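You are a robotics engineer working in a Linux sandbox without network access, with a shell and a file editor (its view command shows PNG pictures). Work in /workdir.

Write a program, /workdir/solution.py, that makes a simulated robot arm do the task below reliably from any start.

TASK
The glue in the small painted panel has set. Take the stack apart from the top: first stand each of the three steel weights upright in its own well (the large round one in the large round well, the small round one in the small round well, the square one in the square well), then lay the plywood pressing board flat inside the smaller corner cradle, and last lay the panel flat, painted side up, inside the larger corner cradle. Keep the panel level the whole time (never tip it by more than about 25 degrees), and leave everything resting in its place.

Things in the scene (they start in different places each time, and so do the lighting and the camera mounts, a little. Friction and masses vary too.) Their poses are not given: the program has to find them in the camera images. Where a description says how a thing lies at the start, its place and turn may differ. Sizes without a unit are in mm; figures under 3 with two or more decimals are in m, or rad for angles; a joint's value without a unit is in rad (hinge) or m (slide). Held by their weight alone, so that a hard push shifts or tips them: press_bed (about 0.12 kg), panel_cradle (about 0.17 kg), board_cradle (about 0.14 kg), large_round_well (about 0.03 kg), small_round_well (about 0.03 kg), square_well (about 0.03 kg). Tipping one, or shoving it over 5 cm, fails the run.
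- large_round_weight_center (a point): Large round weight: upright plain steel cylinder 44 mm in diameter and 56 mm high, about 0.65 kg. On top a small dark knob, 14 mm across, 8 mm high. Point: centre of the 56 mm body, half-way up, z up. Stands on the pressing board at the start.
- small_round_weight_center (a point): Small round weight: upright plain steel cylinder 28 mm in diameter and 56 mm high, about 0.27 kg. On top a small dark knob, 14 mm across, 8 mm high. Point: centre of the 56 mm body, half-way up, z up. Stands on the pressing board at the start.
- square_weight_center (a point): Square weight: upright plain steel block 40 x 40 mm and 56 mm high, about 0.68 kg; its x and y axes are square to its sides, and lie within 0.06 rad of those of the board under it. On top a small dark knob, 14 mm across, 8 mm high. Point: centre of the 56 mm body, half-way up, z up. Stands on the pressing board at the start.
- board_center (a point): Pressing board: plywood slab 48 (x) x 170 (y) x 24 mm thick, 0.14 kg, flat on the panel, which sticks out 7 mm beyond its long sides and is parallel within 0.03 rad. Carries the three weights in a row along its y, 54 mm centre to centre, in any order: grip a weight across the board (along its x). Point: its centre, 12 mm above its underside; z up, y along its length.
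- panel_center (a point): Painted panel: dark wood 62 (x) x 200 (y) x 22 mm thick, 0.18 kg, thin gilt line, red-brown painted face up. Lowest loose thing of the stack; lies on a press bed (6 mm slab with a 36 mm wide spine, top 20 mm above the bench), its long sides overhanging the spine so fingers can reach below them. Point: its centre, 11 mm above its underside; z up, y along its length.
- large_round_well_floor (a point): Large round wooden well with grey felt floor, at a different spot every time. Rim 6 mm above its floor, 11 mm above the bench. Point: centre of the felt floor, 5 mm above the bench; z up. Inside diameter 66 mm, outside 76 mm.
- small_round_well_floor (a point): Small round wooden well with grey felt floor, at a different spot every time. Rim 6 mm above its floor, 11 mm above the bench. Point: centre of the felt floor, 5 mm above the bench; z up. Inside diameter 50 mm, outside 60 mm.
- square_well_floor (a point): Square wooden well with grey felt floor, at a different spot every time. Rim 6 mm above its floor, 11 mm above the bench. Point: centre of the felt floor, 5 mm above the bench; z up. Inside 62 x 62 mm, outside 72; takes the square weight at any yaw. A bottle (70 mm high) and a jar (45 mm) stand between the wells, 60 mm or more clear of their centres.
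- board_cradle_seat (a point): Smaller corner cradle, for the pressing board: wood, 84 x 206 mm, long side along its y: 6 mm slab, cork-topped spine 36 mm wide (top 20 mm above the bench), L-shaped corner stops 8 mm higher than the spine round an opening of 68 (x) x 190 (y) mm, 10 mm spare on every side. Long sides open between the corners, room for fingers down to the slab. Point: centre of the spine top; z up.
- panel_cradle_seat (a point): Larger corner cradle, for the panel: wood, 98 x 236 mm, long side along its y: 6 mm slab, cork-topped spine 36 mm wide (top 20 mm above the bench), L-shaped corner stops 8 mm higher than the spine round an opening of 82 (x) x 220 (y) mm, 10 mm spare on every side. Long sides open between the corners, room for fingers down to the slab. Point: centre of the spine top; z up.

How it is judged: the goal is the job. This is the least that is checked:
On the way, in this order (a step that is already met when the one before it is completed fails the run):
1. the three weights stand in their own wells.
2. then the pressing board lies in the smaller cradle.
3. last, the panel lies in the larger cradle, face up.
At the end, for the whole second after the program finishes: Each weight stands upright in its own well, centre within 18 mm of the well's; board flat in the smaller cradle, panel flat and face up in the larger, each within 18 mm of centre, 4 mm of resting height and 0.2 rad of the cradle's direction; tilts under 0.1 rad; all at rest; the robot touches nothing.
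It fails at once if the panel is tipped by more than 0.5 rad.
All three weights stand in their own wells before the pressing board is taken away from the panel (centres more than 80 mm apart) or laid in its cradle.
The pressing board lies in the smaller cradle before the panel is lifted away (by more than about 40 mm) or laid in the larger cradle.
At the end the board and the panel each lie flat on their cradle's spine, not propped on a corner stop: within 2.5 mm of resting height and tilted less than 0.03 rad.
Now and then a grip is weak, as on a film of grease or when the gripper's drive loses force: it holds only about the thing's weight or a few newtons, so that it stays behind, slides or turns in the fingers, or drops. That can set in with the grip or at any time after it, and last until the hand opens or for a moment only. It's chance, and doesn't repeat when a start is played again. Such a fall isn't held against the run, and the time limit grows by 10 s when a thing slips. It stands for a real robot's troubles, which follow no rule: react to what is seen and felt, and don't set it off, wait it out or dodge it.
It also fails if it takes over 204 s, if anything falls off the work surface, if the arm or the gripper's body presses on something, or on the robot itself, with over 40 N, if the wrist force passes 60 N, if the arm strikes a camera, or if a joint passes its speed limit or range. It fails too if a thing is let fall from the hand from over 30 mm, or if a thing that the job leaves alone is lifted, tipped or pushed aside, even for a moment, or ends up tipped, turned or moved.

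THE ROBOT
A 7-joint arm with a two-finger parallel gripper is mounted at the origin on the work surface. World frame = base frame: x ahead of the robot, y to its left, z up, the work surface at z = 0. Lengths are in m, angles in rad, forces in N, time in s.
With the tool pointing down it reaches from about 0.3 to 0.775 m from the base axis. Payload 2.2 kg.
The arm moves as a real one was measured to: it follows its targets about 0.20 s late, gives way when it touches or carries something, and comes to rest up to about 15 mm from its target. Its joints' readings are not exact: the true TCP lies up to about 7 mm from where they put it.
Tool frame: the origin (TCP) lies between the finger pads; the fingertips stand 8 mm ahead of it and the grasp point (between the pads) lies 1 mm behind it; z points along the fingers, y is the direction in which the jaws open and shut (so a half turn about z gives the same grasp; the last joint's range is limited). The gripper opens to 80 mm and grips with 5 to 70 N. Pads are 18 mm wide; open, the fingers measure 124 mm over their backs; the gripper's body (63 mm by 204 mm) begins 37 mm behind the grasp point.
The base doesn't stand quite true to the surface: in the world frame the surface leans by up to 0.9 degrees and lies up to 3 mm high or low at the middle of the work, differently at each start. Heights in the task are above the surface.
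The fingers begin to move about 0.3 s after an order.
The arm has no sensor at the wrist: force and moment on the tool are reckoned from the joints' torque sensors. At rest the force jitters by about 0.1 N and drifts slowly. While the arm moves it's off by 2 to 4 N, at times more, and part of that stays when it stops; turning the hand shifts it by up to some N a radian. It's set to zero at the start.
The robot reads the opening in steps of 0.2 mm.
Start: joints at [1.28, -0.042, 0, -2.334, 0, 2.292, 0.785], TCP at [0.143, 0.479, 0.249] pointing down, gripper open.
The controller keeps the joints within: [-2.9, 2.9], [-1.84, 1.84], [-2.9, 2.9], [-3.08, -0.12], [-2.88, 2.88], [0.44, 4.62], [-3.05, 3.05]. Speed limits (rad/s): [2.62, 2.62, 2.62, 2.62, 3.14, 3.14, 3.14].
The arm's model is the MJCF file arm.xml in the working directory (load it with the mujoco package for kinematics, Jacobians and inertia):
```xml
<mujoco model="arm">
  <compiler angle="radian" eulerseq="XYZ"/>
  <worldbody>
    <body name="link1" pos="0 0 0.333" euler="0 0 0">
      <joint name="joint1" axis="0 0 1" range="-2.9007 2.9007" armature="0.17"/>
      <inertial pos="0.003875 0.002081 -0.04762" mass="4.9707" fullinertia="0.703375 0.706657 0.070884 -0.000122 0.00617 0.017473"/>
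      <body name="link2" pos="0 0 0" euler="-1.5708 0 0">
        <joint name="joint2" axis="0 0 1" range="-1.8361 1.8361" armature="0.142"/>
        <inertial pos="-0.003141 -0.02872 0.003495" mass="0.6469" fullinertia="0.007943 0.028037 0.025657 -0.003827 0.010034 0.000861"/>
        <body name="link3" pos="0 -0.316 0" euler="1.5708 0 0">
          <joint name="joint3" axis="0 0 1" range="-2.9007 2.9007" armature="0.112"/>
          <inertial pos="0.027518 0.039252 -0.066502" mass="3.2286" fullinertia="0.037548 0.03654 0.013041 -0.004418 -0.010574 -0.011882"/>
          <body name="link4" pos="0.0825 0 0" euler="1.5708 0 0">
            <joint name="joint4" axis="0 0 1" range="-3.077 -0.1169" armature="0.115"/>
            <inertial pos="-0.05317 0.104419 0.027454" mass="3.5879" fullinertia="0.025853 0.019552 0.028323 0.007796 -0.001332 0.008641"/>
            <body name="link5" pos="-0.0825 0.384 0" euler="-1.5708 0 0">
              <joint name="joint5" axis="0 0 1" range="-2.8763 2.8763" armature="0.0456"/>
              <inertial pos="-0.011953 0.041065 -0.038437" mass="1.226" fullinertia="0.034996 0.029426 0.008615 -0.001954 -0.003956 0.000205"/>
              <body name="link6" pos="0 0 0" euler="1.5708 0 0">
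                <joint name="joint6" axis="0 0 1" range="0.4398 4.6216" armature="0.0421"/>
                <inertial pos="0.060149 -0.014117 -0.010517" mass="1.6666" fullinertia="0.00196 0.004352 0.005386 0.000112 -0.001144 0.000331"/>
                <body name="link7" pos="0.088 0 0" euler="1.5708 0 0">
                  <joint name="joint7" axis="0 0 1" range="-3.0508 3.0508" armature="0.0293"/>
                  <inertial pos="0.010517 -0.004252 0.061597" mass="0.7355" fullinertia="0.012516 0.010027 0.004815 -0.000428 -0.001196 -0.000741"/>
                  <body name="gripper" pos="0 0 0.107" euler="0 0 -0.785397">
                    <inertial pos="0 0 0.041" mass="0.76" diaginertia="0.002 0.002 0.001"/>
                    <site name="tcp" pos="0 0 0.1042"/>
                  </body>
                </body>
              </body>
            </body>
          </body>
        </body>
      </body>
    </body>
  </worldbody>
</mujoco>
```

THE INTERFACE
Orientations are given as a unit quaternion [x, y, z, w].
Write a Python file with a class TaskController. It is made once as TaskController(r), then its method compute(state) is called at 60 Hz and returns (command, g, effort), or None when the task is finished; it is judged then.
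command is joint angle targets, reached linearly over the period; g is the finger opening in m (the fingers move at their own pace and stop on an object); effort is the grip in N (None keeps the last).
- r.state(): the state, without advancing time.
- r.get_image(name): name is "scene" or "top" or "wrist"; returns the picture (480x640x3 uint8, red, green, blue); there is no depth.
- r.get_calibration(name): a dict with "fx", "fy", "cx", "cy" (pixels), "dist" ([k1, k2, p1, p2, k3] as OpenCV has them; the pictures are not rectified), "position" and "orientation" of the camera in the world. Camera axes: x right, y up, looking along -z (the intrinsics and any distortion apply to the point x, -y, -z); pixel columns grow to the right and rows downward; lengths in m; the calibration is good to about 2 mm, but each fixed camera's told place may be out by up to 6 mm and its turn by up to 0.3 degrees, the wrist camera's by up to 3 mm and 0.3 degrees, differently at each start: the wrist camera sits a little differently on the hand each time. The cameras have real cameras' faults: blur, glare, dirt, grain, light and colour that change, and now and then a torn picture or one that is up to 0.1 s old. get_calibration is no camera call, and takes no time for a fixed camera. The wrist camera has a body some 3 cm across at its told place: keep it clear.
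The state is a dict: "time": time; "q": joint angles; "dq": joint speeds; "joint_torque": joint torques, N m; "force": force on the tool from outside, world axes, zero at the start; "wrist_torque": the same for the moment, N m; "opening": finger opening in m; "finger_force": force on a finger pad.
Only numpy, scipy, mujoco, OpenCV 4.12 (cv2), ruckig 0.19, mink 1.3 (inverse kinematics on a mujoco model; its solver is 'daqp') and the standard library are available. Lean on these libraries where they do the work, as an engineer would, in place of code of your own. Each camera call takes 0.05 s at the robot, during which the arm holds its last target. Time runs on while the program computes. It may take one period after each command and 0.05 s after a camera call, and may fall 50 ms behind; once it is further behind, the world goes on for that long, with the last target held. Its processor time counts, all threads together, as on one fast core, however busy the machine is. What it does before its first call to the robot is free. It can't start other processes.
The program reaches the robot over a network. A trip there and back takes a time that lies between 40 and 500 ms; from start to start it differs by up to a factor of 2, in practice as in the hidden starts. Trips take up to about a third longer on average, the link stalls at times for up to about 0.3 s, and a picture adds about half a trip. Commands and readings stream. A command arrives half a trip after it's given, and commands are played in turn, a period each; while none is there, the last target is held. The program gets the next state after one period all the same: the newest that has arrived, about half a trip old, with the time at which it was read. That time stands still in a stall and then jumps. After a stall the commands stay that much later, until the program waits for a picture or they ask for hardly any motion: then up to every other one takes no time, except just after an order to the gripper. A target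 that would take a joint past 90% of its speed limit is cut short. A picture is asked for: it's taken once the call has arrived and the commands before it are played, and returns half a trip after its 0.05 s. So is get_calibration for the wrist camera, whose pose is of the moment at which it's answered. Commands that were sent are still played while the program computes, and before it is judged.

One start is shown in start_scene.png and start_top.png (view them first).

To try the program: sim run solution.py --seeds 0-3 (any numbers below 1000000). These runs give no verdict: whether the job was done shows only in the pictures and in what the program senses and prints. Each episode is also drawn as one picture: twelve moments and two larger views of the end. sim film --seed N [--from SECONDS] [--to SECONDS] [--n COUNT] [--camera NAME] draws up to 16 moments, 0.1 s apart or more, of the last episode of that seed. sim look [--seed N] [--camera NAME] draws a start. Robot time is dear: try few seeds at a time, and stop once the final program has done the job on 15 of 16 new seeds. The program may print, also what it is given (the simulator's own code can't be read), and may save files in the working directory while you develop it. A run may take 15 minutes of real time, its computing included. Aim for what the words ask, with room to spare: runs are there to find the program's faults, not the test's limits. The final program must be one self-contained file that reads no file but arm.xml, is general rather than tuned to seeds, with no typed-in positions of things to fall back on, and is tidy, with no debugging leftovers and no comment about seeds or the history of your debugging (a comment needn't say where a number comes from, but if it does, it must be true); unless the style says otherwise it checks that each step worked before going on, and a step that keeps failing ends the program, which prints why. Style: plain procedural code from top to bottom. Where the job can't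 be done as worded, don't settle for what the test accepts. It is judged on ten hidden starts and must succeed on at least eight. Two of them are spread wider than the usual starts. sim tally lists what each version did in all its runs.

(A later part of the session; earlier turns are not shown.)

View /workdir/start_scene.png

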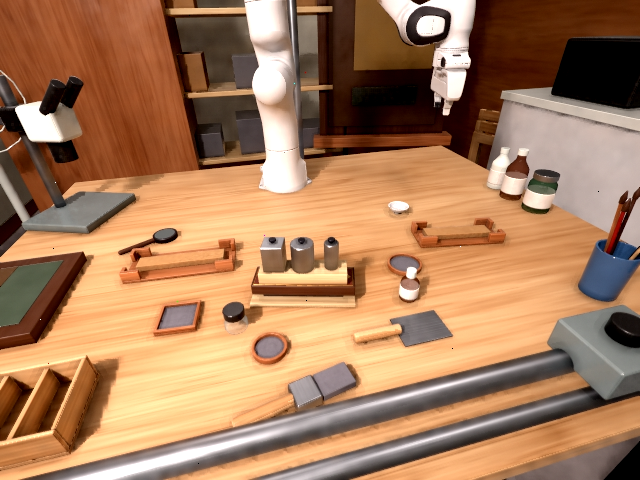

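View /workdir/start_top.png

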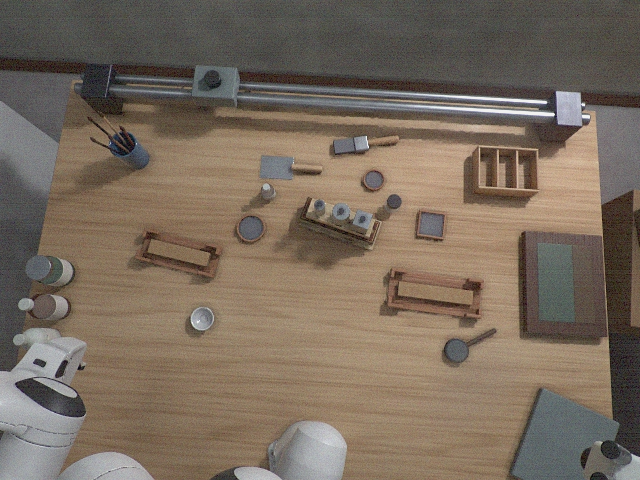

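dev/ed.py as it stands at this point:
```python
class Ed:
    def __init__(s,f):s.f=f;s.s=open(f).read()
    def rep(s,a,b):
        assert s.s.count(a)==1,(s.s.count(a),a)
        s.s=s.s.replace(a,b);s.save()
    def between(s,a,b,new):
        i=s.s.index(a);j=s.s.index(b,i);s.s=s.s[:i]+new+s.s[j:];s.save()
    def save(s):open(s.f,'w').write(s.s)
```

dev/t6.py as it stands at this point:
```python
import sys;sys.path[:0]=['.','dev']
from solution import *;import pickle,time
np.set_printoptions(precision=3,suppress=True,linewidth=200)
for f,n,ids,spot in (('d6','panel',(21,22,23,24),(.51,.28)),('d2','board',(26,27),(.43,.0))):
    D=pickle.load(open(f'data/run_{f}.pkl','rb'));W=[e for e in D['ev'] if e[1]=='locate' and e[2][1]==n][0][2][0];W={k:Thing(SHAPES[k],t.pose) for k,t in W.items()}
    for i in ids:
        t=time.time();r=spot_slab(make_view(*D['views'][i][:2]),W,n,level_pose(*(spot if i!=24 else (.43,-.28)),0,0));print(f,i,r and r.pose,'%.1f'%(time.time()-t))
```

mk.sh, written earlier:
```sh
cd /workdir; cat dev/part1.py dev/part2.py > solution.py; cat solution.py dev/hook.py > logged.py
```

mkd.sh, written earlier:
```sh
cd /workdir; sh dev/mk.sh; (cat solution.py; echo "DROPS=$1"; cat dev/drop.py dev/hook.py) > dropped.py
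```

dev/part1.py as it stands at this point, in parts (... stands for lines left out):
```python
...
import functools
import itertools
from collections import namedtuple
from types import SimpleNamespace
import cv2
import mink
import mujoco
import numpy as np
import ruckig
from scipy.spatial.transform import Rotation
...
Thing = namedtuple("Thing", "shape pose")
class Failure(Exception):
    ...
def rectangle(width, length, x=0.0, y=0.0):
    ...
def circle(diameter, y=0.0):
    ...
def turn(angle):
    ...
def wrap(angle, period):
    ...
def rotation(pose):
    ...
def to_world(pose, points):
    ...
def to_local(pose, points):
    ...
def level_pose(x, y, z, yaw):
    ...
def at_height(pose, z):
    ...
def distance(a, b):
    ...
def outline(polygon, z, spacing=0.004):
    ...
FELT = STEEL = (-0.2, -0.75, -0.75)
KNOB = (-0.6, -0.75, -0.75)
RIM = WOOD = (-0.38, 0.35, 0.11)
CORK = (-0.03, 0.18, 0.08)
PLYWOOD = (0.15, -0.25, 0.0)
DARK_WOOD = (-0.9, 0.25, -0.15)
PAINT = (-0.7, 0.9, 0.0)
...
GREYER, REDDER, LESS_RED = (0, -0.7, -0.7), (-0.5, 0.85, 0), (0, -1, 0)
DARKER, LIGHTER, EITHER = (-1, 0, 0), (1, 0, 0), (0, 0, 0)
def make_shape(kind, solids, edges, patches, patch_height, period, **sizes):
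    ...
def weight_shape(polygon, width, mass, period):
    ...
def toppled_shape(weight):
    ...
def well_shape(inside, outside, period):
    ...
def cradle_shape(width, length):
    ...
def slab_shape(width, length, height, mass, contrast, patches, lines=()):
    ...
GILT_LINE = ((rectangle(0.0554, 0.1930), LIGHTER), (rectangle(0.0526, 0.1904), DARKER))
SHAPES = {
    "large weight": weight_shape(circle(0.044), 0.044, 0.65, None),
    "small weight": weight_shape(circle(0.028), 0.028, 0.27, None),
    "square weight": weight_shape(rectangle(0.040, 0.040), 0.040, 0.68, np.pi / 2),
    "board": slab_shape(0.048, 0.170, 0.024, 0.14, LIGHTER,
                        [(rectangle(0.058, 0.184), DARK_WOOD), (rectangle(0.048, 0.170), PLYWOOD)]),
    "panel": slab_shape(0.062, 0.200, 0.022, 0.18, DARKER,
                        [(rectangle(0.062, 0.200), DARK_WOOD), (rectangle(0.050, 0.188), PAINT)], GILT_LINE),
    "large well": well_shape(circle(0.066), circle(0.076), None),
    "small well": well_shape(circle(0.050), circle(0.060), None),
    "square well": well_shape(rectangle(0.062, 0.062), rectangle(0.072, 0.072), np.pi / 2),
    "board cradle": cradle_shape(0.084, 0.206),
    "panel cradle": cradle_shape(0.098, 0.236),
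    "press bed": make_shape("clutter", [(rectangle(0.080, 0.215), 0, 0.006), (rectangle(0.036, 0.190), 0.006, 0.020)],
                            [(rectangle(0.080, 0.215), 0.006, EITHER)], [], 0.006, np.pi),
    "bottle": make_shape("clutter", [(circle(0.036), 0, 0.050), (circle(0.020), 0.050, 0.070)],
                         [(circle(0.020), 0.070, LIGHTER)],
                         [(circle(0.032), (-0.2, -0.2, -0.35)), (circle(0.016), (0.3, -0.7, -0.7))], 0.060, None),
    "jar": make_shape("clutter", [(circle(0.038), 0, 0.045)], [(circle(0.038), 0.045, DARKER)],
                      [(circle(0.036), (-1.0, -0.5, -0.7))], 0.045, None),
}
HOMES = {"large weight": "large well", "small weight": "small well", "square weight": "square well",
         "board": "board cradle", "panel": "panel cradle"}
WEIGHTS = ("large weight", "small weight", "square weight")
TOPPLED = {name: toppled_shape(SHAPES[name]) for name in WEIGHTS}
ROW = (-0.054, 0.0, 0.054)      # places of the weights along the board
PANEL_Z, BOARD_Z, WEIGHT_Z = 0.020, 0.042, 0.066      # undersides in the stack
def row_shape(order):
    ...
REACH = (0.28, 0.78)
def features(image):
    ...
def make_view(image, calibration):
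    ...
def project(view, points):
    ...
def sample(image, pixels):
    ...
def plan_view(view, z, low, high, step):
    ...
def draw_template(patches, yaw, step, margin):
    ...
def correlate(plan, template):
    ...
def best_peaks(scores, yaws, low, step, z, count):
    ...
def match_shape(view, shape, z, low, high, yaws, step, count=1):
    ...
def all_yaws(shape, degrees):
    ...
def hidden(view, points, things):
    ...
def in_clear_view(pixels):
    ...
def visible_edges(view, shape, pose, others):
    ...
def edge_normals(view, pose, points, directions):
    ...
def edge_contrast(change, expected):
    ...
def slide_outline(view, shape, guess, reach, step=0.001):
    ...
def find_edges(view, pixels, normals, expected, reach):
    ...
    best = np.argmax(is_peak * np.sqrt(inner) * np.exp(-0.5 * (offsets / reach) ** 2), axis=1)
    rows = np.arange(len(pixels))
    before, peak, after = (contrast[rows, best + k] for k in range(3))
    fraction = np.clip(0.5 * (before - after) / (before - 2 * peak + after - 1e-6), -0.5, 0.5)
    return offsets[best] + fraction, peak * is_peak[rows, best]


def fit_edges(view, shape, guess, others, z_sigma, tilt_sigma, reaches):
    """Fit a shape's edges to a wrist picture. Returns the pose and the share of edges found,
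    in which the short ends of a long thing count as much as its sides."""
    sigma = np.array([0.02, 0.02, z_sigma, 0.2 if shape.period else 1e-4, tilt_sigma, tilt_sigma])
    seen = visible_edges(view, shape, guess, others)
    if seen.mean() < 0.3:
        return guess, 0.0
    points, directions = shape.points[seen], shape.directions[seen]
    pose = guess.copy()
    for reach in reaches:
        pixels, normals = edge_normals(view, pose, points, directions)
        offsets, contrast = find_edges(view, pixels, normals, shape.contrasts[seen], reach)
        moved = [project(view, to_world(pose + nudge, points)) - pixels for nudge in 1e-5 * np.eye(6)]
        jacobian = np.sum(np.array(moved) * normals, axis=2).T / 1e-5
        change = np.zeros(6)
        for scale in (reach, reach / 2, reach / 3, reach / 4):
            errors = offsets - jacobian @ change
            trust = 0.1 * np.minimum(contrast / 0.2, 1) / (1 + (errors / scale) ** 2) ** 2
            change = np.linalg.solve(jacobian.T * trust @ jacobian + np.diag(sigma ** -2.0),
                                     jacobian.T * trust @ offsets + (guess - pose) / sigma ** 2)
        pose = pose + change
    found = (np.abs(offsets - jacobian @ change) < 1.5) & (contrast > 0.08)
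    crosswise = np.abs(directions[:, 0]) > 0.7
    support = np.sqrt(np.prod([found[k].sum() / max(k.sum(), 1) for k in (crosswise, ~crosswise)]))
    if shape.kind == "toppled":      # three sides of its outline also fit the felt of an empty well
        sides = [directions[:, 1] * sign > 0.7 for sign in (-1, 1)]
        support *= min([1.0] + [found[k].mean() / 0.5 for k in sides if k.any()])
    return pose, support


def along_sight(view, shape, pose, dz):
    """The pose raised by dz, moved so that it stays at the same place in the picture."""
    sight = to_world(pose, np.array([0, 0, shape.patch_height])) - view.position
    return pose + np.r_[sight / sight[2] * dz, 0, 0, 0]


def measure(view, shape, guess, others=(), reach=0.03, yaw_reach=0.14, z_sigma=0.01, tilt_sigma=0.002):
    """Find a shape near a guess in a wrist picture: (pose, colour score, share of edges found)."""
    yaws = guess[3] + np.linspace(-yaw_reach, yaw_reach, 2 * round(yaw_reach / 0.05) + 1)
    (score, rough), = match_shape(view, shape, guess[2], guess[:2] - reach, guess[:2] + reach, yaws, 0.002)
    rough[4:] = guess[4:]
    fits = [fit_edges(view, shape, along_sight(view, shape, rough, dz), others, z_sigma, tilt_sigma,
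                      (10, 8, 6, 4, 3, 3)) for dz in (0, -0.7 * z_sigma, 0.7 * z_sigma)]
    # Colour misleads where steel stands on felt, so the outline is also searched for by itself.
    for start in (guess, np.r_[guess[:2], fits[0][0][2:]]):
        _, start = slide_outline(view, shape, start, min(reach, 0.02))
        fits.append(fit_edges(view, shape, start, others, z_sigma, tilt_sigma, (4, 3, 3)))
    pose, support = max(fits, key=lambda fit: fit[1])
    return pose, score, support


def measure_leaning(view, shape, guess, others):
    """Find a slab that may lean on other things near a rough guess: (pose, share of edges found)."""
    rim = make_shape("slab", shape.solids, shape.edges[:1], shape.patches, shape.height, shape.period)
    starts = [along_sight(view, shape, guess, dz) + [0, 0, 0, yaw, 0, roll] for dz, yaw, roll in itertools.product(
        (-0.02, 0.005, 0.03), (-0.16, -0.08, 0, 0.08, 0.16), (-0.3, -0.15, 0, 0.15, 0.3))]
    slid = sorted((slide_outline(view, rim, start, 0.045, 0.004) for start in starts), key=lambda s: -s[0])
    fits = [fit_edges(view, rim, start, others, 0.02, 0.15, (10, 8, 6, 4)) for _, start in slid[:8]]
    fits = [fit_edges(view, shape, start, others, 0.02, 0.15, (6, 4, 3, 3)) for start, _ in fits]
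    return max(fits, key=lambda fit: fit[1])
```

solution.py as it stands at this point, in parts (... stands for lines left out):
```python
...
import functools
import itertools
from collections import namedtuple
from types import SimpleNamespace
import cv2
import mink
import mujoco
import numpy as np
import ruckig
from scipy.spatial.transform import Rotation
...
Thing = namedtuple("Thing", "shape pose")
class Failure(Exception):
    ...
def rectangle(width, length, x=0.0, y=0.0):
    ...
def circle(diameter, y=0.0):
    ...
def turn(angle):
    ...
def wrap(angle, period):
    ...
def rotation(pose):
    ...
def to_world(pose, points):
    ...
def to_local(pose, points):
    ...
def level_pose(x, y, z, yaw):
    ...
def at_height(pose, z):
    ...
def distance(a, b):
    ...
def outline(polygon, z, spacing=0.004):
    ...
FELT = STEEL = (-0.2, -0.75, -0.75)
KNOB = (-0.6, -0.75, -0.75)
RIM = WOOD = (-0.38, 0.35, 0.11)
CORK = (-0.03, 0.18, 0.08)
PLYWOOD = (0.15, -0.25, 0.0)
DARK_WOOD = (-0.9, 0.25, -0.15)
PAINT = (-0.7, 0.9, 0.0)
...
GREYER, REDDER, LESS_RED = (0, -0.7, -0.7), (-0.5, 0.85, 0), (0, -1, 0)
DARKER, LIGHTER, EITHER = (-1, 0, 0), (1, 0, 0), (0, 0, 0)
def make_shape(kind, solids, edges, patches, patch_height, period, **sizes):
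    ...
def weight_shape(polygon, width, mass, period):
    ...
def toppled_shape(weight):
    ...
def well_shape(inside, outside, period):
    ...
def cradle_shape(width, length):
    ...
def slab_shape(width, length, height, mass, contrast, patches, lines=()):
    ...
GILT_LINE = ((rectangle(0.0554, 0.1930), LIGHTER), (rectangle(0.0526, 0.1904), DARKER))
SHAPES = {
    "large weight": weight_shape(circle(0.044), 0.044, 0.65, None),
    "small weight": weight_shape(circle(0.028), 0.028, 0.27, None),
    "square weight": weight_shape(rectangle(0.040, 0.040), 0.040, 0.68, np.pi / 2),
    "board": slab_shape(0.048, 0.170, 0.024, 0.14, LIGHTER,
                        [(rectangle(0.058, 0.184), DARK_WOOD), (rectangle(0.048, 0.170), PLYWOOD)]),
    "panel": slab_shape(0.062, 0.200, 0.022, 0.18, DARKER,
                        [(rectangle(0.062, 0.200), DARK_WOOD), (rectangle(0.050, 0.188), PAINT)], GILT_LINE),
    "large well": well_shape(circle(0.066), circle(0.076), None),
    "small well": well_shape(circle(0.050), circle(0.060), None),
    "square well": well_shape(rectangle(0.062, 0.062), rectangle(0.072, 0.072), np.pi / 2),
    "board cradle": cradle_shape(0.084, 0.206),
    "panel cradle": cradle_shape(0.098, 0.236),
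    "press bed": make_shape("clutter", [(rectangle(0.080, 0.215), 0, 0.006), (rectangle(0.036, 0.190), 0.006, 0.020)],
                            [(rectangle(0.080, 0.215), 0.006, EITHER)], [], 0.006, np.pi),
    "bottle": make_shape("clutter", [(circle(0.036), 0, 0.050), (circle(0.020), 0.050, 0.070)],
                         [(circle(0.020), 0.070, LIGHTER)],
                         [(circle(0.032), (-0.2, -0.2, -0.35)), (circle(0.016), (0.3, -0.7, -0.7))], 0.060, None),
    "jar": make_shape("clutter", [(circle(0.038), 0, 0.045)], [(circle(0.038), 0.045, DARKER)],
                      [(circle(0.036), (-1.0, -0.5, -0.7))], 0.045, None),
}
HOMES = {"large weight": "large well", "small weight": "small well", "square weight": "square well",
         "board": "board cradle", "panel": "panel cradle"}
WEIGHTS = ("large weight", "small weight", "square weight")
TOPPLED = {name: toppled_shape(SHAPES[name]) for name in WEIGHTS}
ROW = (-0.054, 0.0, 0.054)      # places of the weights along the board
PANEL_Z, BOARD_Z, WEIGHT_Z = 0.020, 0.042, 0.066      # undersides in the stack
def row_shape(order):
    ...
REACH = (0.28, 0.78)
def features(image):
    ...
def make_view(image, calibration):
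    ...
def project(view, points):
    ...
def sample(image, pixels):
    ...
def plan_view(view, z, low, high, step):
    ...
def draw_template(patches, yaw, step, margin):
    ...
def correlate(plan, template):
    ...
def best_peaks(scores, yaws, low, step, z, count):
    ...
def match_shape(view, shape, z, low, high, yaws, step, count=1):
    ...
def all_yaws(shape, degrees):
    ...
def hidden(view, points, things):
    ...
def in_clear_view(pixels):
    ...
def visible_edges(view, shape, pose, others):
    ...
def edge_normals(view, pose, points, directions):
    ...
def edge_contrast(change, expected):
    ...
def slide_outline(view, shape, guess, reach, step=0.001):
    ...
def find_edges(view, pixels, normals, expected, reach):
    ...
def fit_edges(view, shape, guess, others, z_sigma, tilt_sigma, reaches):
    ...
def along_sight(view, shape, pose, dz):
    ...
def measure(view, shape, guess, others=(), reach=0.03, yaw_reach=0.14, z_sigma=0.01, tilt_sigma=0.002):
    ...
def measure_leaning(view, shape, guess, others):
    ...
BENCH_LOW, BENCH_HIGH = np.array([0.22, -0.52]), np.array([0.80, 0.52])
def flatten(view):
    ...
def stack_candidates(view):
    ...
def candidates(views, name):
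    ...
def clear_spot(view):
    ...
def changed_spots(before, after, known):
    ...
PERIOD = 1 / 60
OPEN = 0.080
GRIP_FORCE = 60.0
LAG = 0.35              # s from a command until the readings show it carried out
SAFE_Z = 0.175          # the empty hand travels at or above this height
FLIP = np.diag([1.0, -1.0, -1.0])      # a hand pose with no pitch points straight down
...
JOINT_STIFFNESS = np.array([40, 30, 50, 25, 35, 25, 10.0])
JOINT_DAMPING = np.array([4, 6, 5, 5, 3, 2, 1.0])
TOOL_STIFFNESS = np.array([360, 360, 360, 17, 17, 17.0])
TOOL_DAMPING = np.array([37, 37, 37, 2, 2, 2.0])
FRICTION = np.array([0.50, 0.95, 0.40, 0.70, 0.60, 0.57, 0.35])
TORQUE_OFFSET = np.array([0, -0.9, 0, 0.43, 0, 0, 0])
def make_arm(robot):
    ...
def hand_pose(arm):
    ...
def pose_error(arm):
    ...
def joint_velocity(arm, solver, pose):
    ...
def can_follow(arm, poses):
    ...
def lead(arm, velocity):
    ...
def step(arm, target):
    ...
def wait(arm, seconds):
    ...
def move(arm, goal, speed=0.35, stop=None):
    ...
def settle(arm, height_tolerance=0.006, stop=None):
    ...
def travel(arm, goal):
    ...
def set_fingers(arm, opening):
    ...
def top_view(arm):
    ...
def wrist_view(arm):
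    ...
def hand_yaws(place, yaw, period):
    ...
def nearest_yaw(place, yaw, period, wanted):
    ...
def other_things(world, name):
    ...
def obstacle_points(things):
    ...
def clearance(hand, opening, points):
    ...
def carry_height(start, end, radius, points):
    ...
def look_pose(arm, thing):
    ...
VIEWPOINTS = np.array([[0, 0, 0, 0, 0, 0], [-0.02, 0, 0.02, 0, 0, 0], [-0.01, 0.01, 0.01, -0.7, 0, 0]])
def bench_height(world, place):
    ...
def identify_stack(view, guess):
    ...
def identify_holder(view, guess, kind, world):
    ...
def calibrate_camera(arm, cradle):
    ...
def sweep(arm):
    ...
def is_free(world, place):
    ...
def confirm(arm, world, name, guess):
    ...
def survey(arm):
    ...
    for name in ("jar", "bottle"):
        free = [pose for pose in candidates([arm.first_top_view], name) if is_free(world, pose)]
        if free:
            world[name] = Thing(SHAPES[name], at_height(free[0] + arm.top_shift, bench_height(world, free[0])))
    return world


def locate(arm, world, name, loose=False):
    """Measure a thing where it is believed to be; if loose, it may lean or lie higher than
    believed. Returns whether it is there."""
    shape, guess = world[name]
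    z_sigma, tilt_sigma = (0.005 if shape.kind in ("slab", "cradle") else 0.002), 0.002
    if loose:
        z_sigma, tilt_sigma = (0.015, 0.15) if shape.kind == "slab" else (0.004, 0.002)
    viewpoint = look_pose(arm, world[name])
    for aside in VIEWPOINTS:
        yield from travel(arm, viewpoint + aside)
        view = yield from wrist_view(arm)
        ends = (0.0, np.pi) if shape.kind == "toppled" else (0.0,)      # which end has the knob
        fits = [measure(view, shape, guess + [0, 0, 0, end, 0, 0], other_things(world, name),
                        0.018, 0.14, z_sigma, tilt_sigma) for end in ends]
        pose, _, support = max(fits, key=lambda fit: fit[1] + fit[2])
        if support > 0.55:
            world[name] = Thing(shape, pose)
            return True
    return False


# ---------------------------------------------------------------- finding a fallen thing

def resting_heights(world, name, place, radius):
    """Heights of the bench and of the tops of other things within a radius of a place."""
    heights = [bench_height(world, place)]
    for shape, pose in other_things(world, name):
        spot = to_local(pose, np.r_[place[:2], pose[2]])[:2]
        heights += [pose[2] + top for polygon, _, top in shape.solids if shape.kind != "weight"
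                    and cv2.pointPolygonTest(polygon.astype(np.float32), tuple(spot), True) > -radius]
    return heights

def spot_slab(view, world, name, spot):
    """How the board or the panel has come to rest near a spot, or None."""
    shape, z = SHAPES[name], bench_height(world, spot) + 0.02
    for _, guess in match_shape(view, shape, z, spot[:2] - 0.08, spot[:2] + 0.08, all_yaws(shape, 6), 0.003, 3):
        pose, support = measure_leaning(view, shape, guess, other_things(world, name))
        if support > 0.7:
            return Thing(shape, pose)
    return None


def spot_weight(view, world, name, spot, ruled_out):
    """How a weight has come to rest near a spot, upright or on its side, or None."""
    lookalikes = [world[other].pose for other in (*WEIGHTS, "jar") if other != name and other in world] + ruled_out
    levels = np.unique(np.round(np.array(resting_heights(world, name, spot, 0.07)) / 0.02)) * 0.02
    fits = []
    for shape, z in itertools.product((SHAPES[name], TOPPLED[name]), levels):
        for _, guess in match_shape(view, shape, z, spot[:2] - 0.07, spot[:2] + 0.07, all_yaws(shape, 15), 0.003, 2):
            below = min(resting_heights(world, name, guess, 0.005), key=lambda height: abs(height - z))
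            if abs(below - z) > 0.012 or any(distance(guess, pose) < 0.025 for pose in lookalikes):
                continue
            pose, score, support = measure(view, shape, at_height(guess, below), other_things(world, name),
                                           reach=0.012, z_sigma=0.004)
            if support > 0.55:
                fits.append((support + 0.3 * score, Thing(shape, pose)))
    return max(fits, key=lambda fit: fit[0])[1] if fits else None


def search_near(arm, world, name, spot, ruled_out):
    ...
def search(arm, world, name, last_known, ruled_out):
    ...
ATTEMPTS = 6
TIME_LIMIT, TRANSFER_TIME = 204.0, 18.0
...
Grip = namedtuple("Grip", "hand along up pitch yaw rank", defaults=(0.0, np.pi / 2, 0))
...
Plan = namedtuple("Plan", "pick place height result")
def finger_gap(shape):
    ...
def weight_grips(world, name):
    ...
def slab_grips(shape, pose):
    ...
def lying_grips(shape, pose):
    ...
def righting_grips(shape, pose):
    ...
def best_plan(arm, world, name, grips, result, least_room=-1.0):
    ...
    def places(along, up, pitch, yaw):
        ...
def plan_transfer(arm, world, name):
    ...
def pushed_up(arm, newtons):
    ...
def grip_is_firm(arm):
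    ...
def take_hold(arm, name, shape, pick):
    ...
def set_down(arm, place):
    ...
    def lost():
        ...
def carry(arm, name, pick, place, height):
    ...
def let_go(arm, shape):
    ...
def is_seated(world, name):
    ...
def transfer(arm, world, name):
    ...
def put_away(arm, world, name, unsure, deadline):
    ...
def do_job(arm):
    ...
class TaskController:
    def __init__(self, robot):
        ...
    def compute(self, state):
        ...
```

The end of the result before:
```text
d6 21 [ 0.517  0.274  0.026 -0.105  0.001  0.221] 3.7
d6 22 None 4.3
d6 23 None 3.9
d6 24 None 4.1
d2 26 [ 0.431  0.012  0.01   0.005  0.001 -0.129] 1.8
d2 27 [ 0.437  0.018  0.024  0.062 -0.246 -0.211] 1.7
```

```bash
cd /workdir; cat > dev/t7.py <<'E'
import sys;sys.path[:0]=['.','dev']
from solution import *;import pickle,time
np.set_printoptions(precision=3,suppress=True,linewidth=200)
D=pickle.load(open(f'data/run_d6.pkl','rb'));n='panel';W=[e for e in D['ev'] if e[1]=='locate' and e[2][1]==n][0][2][0];W={k:Thing(SHAPES[k],t.pose) for k,t in W.items()}
sh=SHAPES[n];spot=np.array([.51,.28])
for i in (21,22,23):
    v=make_view(*D['views'][i][:2])
    for s,g in match_shape(v,sh,.025,spot-.08,spot+.08,all_yaws(sh,6),.003,3)+[(0,level_pose(.51,.28,.025,-.14))]:print(i,round(s,2),g[[0,1,3]],*measure_leaning(v,sh,g,other_things(W,n)))
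    print(' truth',fit_edges(v,sh,np.array([.517,.274,.026,-.105,0,.221]),other_things(W,n),.02,.15,(10,8,6,4,3,3)))
E
OMP_NUM_THREADS=1 python dev/t7.py
```

```text
21 0.46 [0.526 0.362 0.105] [ 0.521  0.375  0.055  0.025  0.    -0.3  ] 0.0
21 0.42 [ 0.517  0.317 -0.209] [ 0.524  0.339  0.038 -0.105 -0.004  0.177] 0.0
21 0.35 [ 0.511  0.272 -0.419] [ 0.516  0.27   0.023 -0.121 -0.     0.319] 0.8463962160961311
21 0 [ 0.51  0.28 -0.14] [ 0.52   0.286  0.034 -0.069 -0.091 -0.028] 0.4794916771814535
 truth (array([ 0.518,  0.275,  0.027, -0.111, -0.021,  0.234]), np.float64(0.9858173886704736))
22 0.35 [ 0.505  0.362 -0.524] [ 0.525  0.328  0.057 -0.296  0.088 -0.249] 0.24956157798067624
22 0.33 [0.55  0.359 0.524] [ 0.526  0.399 -0.003  0.619 -0.01   0.306] 0.06392199547398644
22 0.29 [ 0.475  0.308 -0.314] [ 0.517  0.276  0.034 -0.109  0.012  0.294] 0.6617839136691125
22 0 [ 0.51  0.28 -0.14] [ 0.516  0.273  0.028 -0.112 -0.02   0.265] 0.6711982437331101
 truth (array([ 0.517,  0.276,  0.03 , -0.109, -0.014,  0.244]), np.float64(0.88020965384642))
23 0.44 [ 0.517  0.362 -0.209] [ 0.527  0.399  0.051 -0.118  0.013  0.289] 0.11008736071795913
23 0.38 [ 0.508  0.317 -0.524] [ 0.52   0.277  0.005 -0.249  0.026 -0.276] 0.4581784388974099
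23 0.34 [0.553 0.308 0.838] [ 0.557  0.269  0.055  0.757 -0.028 -0.273] 0.17813903922428806
23 0 [ 0.51  0.28 -0.14] [ 0.513  0.267  0.002 -0.104  0.013  0.243] 0.7958224257542215
 truth (array([ 0.517,  0.276,  0.028, -0.108, -0.011,  0.233]), np.float64(0.9329425204051915))
```

```bash
cd /workdir; python - <<'E'
import sys;sys.path.insert(0,'dev')
from ed import Ed
e=Ed('dev/part1.py')
e.rep("def measure_leaning(",'''def polish_leaning(view, shape, pose, others):
    """Refit a leaning slab from nearby heights and slopes, which one picture tells apart only weakly."""
    best = pose, 0.0
    for _ in range(3):
        starts = [along_sight(view, shape, best[0], dz) + [0, 0, 0, 0, 0, roll] for dz, roll in
                  ((0, 0), (-0.02, 0), (-0.01, 0), (0.01, 0), (0.02, 0), (0, -0.07), (0, 0.07))]
        fits = [fit_edges(view, shape, start, others, 0.02, 0.15, (6, 4, 3, 3)) for start in starts]
        best = max([best, *fits], key=lambda fit: fit[1])
    return best


def measure_leaning(''')
e.rep('''for start, _ in fits]
    return max(fits, key=lambda fit: fit[1])''','''for start, _ in fits]
    return polish_leaning(view, shape, max(fits, key=lambda fit: fit[1])[0], others)''')
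e=Ed('dev/part2.py')
e.rep('''    for _, guess in match_shape(view, shape, z, spot[:2] - 0.08, spot[:2] + 0.08, all_yaws(shape, 6), 0.003, 3):
        pose,''','''    peaks = match_shape(view, shape, z, spot[:2] - 0.08, spot[:2] + 0.08, all_yaws(shape, 6), 0.003, 2)
    as_carried = level_pose(*spot[:2], z, (world[name].pose[3] + wrap(
        world[HOMES[name]].pose[3] - world[name].pose[3], np.pi) / 2))
    for guess in (peaks[0][1], as_carried, peaks[1][1]):
        pose,''')
e.rep('''    as_carried = level_pose(*spot[:2], z, (world[name].pose[3] + wrap(
        world[HOMES[name]].pose[3] - world[name].pose[3], np.pi) / 2))
''','''    yaw, home_yaw = world[name].pose[3], world[HOMES[name]].pose[3]
    as_carried = level_pose(*spot[:2], z, yaw + wrap(home_yaw - yaw, np.pi) / 2)
''')
e.rep("if support > 0.7:\n            return Thing","if support > 0.65:\n            return Thing")
e.rep('''        if support > 0.55:
            world[name]''','''        if loose and shape.kind == "slab":
            pose, support = max((polish_leaning(view, shape, start, other_things(world, name))
                                 for start in (pose, guess)), key=lambda fit: fit[1])
        if support > 0.55:
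            world[name]''')
E
sh dev/mk.sh; OMP_NUM_THREADS=1 python dev/t6.py; sh dev/mkd.sh "{'panel':(.6,None,0)}"; sim run dropped.py --seeds 4
```

```text
d6 21 [ 0.518  0.275  0.027 -0.115 -0.045  0.204] 2.8
d6 22 [ 0.517  0.277  0.03  -0.11  -0.017  0.244] 3.2
d6 23 [ 0.517  0.276  0.028 -0.108 -0.014  0.233] 3.0
d6 24 None 4.4
d2 26 [ 0.431  0.012  0.011  0.009 -0.009 -0.191] 1.9
d2 27 [ 0.437  0.018  0.024  0.062 -0.247 -0.211] 2.0
seed 4: ran (154.07 s, 9.18 s of it while the program computed)
  peaks (forces smoothed over 0.04 s; joint_speed as a share of its limit): {'wrist_N': 14.42, 'joint_speed': 0.56}
  printed:
    data/run_76015.pkl
     36.0 s: the square weight rests in the square well
     51.5 s: the large weight rests in the large well
     66.0 s: the small weight rests in the small well
    poor grip on the board: 48 mm, 5 N
     88.5 s: the board rests in the board cradle
    the panel slipped out of the fingers
    poor grip on the panel: 62 mm, 8 N
    poor grip on the panel: 1 mm, 19 N
    the fingers met something on their way down to the panel
    152.2 s: the panel rests in the panel cradle
    done
    camera shift [ 0.7 -0.1] wall 180
seed 4 drawn, picture: /workdir/pics/film_37_4.png
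1 run
```

```bash
cd /workdir; cp data/run_76015.pkl data/run_d7.pkl; python dev/show.py d7 89 160 | cut -c1-220
```

View /workdir/pics/m.png

View /workdir/pics/p.png

```text
17  91.0 panel          [ 474.4   73.7   24.4 -139.6   -0.    -0.3] d [ 0.2 -2.  -2.1 -2.9] 0.80 0.96 
20 108.5 panel          [ 519.3  272.5   52.1 -114.3  -70.   181.4] d [ 5.4  0.6 -2.7  2.7] 0.19 0.59 
21 110.7 panel cradle   [ 532.2  406.2    3.5 -135.8   -0.1   -0.1] d [-0.5  0.9  0.1  0.9] 0.34 0.87 
22 119.1 panel          [ 519.8  271.7   42.9 -115.9   -7.1  169.5] d [ 6.3 -1.3 -1.3  0. ] 0.20 0.66 
24 130.4 panel          [ 506.9  275.2   24.2 -176.4 -283.5  133.7] d [-0.9  3.6  3.   1. ] 0.69 0.85 
25 132.6 panel cradle   [ 527.4  407.5    3.2 -240.4   -0.1   -0.1] d [  -4.8    1.3   -0.3 -104.5] 0.52 0.91 
26 138.9 panel          [ 511.8  277.6   24.5 -129.1 -285.7  135. ] d [ 4.9  2.4  0.1 48. ] 0.67 0.86 
27 152.2 panel          [ 532.1  408.9   23.6 -237.9   -0.1   -0.2] d [4.7 1.4 0.4 2.5] 0.53 0.92 
91.0 take_hold ['panel', array([ 474.4,   73.7,   37.4, 1431.2,    0.3,   -0. ])] hand [ 476.5   83.1  214.  1434.1   -0.3   -1.6]
94.8 carry ['panel', array([ 474.4,   73.7,   37.4, 1431.2,    0.3,   -0. ]), array([ 530.7,  403.8,   36.4, 1434.1,    0. ,    0. ])] hand [ 474.9   74.4   37.8 1429.2   -0.3    3.1]
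98.6 let_go [] hand [ 530.9  402.9  116.2 1436.3   -1.     5.4]
110.7 take_hold ['panel', array([ 513.1,  270.8,   57. , 1454.9, -169.4,   -7.2])] hand [ 534.7  412.9  186.7 1436.6   -3.3    1.1]
116.2 let_go [] hand [ 513.8  271.2   57.6 1455.6 -165.1   -5.6]
119.1 take_hold ['panel', array([ 519.4,  269.5,   55.7, 1454.9, -169.5,   -7.2])] hand [ 512.9  282.5  234.1 1453.5   -7.9    1.9]
124.1 let_go [] hand [ 526.   272.2   63.  1458.2 -171.4  -18.8]
132.6 take_hold ['panel', array([ 501. ,  259.4,   34.8, 1393.7, -129.6, -288.1])] hand [ 533.4  415.   187.2 1436.1   -7.8    5.9]
136.1 let_go [] hand [ 501.8  259.4   55.2 1393.6 -128.3 -289.5]
138.9 take_hold ['panel', array([ 506.7,  261.5,   34.9, 1441.7, -129.5, -288.2])] hand [ 508.5  280.3  211.9 1394.7    8.4   -2.5]
142.9 carry ['panel', array([ 506.7,  261.5,   34.9, 1441.7, -129.5, -288.2]), array([ 521.9,  391.4,   36.2, 1330.4,    0. ,    0. ])] hand [ 507.1  262.1   35.  1439.7 -125.2 -286.5]
148.7 let_go [] hand [ 524.4  393.2   41.4 1333.5   -4.6   -7.1]
```

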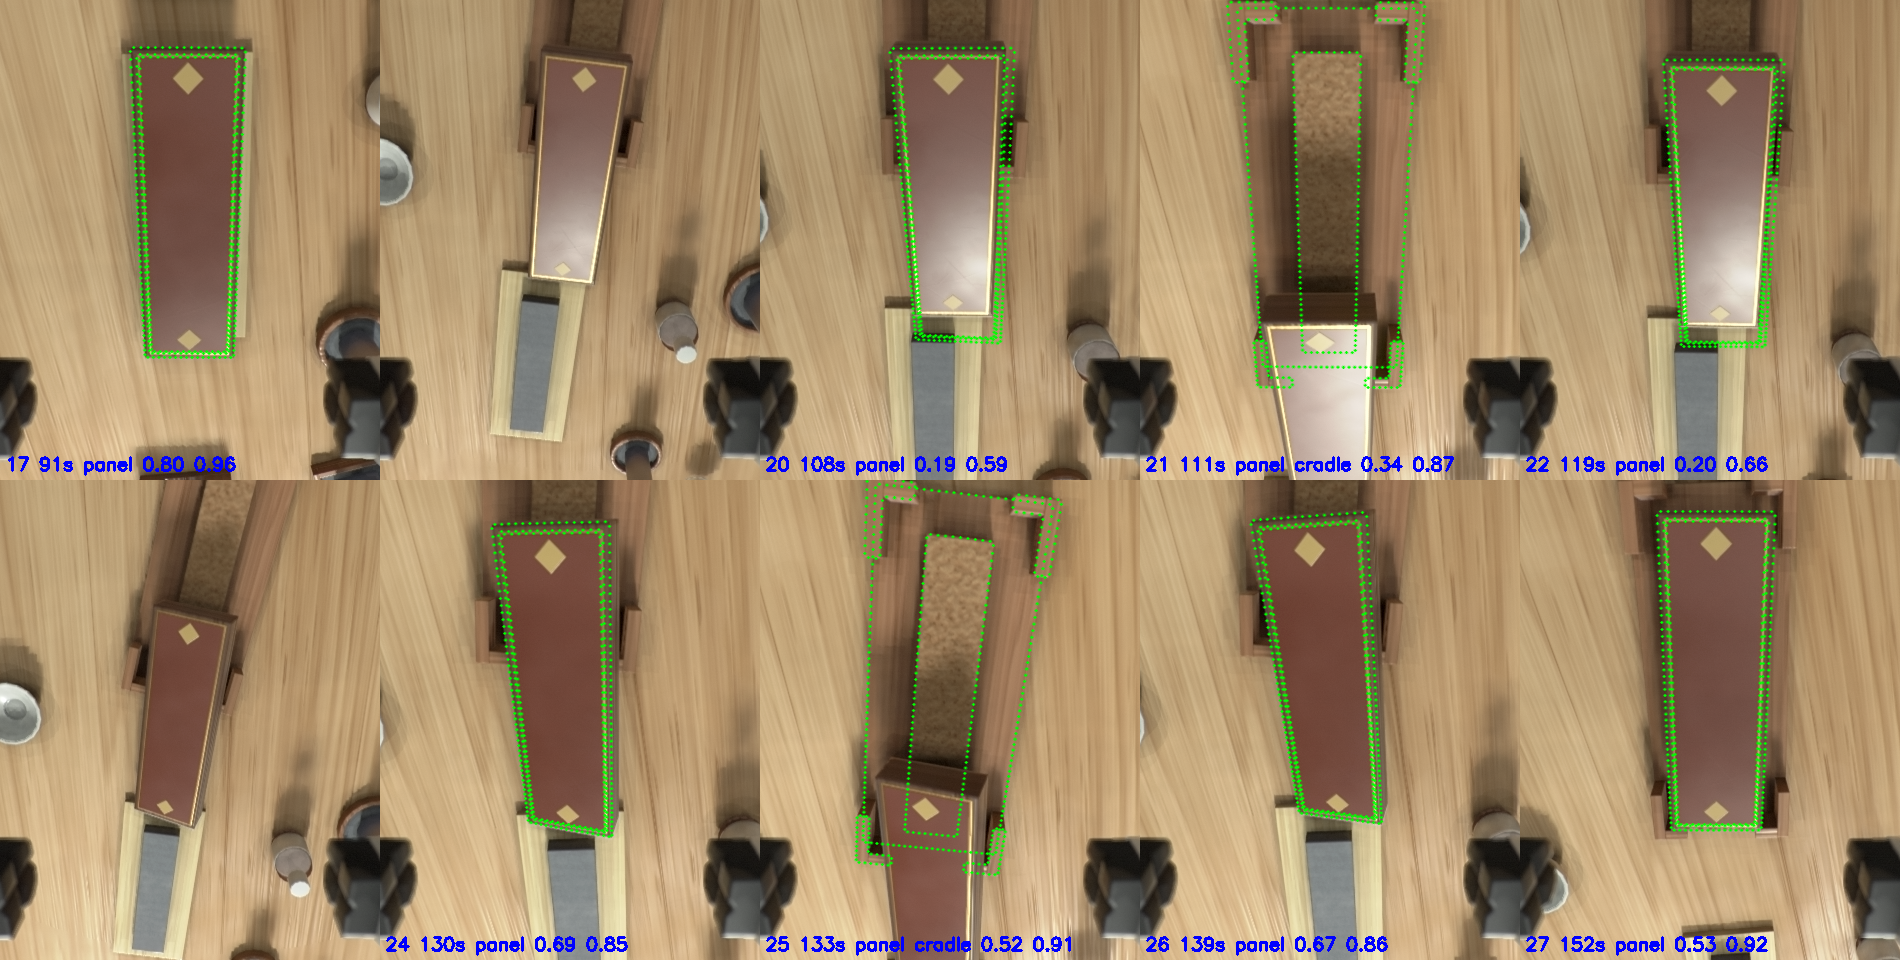

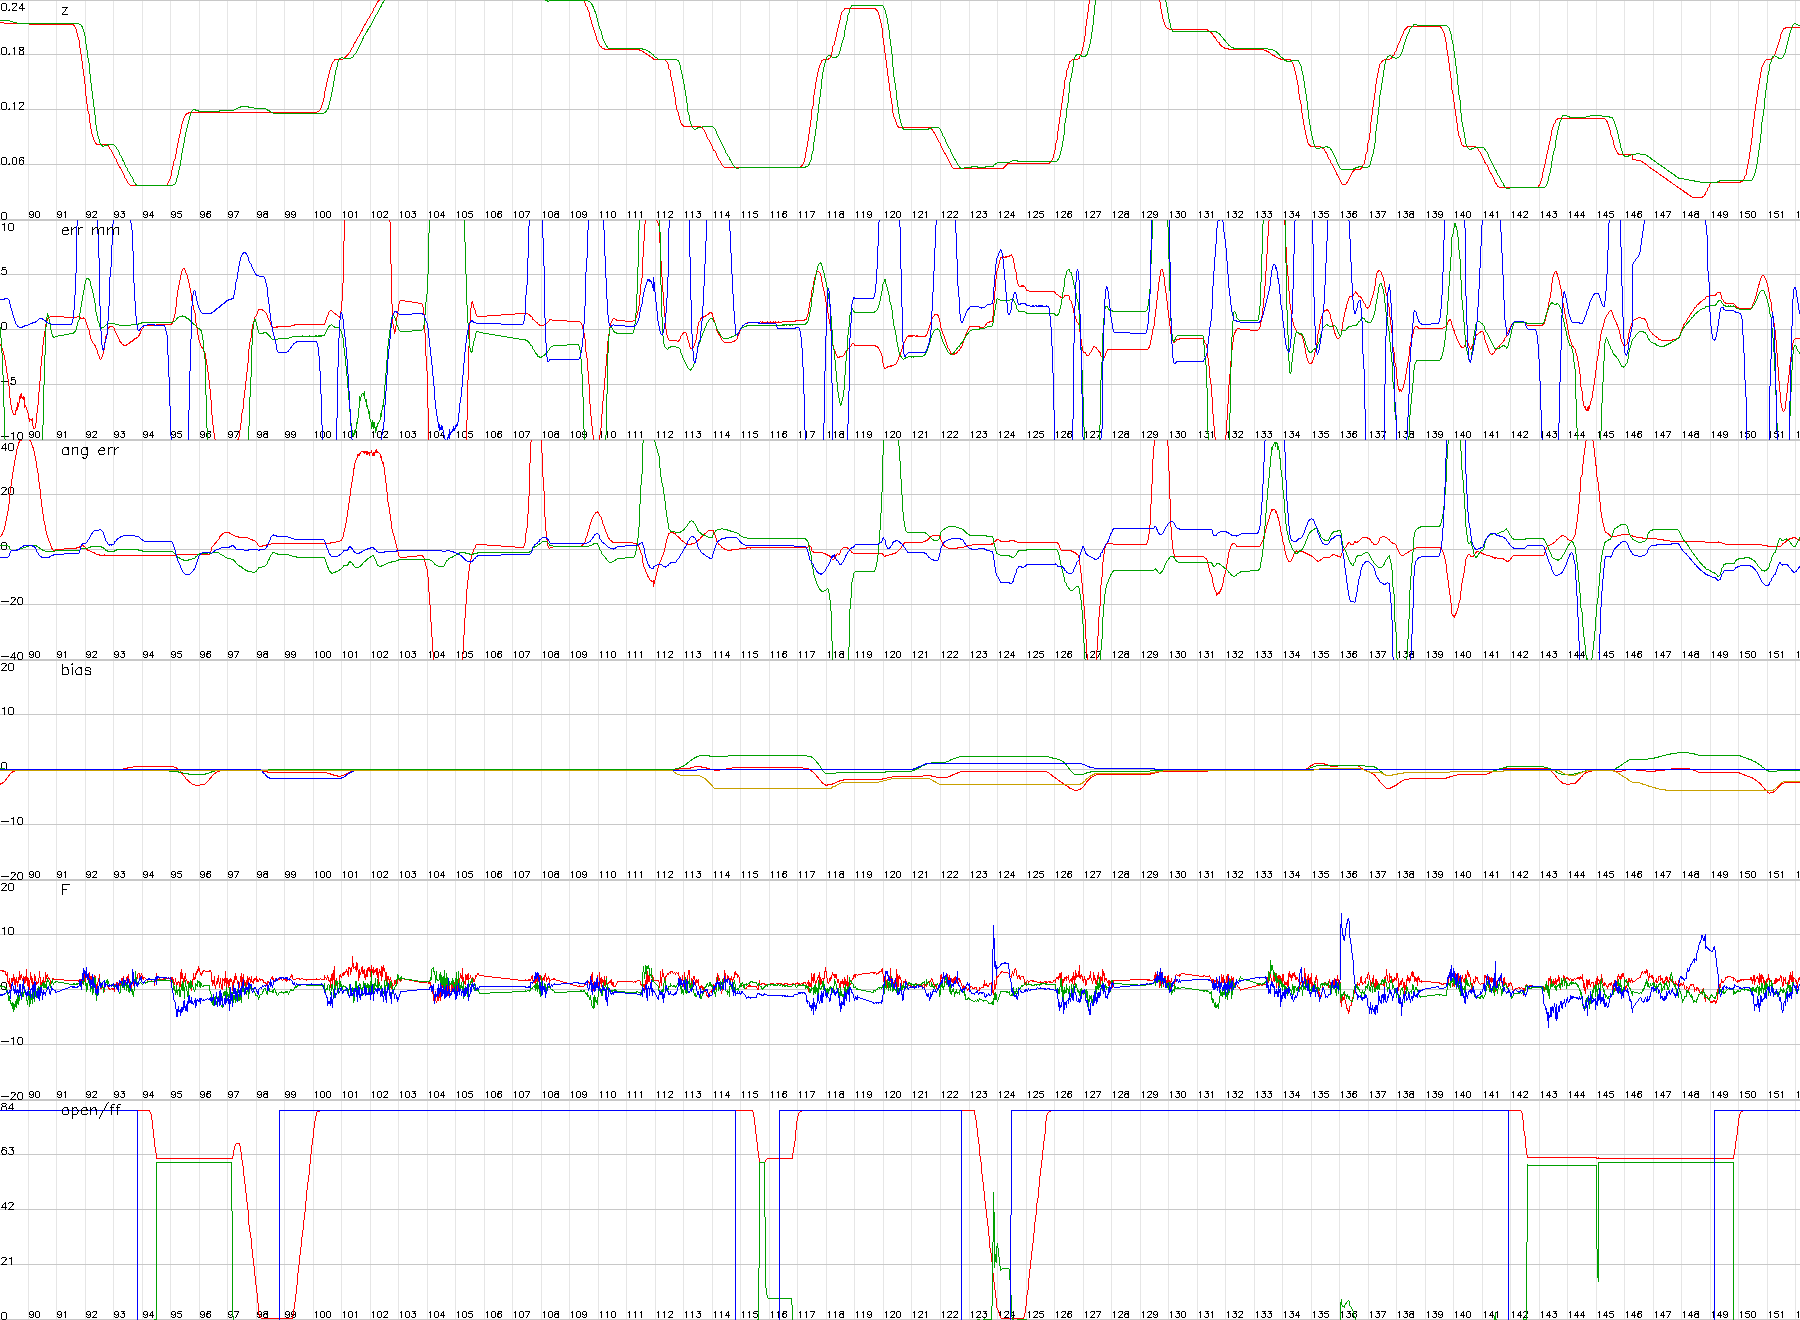

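```bash
cd /workdir; python - <<'E'
import sys;sys.path.insert(0,'dev')
from ed import Ed
e=Ed('dev/part2.py')
e.between("def locate(","# ---------------------------------------------------------------- finding",'''def locate(arm, world, name, loose=False):
    """Measure a thing where it is believed to be; if loose, it may lean or lie higher than
    believed. Returns whether it is there."""
    (shape, guess), others = world[name], other_things(world, name)
    leaning = loose and shape.kind == "slab"
    z_sigma = 0.005 if loose or shape.kind in ("slab", "cradle") else 0.002
    ends = (0.0, np.pi) if shape.kind == "toppled" else (0.0,)      # either end may have the knob
    viewpoint, best, best_support = look_pose(arm, world[name]), None, 0.55
    for aside in VIEWPOINTS:
        yield from travel(arm, viewpoint + aside)
        view = yield from wrist_view(arm)
        if leaning:
            pose, support = max(polish_leaning(view, shape, guess, others),
                                measure_leaning(view, shape, level_pose(*guess[:4]), others), key=lambda fit: fit[1])
        else:
            pose, _, support = max((measure(view, shape, guess + [0, 0, 0, end, 0, 0], others, 0.018, z_sigma=z_sigma)
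                                    for end in ends), key=lambda fit: fit[1] + fit[2])
        if support > best_support:
            best, best_support = pose, support
        if best_support > (0.8 if leaning else 0.62):
            break
    if best is not None:
        world[name] = Thing(shape, best)
    return best is not None


''')
e=Ed('dev/part1.py')
e.rep("z_sigma=0.01, tilt_sigma=0.002):","z_sigma=0.01):")
e.rep("others, z_sigma, tilt_sigma,\n","others, z_sigma, 0.002,\n");e.rep("others, z_sigma, tilt_sigma, (4, 3, 3))","others, z_sigma, 0.002, (4, 3, 3))")
E
sh dev/mk.sh
cat > dev/t8.py <<'E'
import sys;sys.path[:0]=['.','dev']
from solution import *;import pickle,time
np.set_printoptions(precision=3,suppress=True,linewidth=200)
D=pickle.load(open(f'data/run_d7.pkl','rb'));n='panel';W=[e for e in D['ev'] if e[1]=='locate' and e[2][1]==n][0][2][0];W={k:Thing(SHAPES[k],t.pose) for k,t in W.items()}
sh=SHAPES[n]
for i in (20,22,24,26):
    v=make_view(*D['views'][i][:2]);g=[m for m in D['meas'] if m[0]==i][0][2]
    print(i,g,*measure_leaning(v,sh,level_pose(*g[:4]),other_things(W,n)),*polish_leaning(v,sh,g,other_things(W,n)))
print(spot_slab(make_view(*D['views'][19][:2]),W,n,level_pose(.51,.27,0,0)).pose)
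E
OMP_NUM_THREADS=1 python dev/t8.py
```

```text
20 [ 0.514  0.272  0.055 -0.117 -0.022  0.187] [ 0.515  0.275  0.029 -0.111 -0.013  0.235] 0.9637215152562613 [ 0.513  0.272  0.044 -0.117 -0.012  0.169] 0.7044549450971793
22 [ 0.513  0.273  0.044 -0.116 -0.007  0.169] [ 0.512  0.275  0.045 -0.044  0.341  0.223] 0.659432986474626 [ 0.518  0.275  0.03  -0.118  0.011  0.204] 0.8038068471932641
24 [ 0.508  0.272  0.021 -0.177 -0.271  0.119] [ 0.509  0.276  0.033 -0.209 -0.229  0.207] 0.7148918831455903 [ 0.507  0.275  0.024 -0.177 -0.284  0.135] 0.8580800486335839
26 [ 0.507  0.275  0.024 -0.177 -0.286  0.135] [ 0.512  0.277  0.025 -0.132 -0.301  0.135] 0.8460221183027866 [ 0.512  0.277  0.025 -0.132 -0.302  0.136] 0.8480436794126708
[ 0.517  0.274  0.029 -0.122 -0.042  0.24 ]
```

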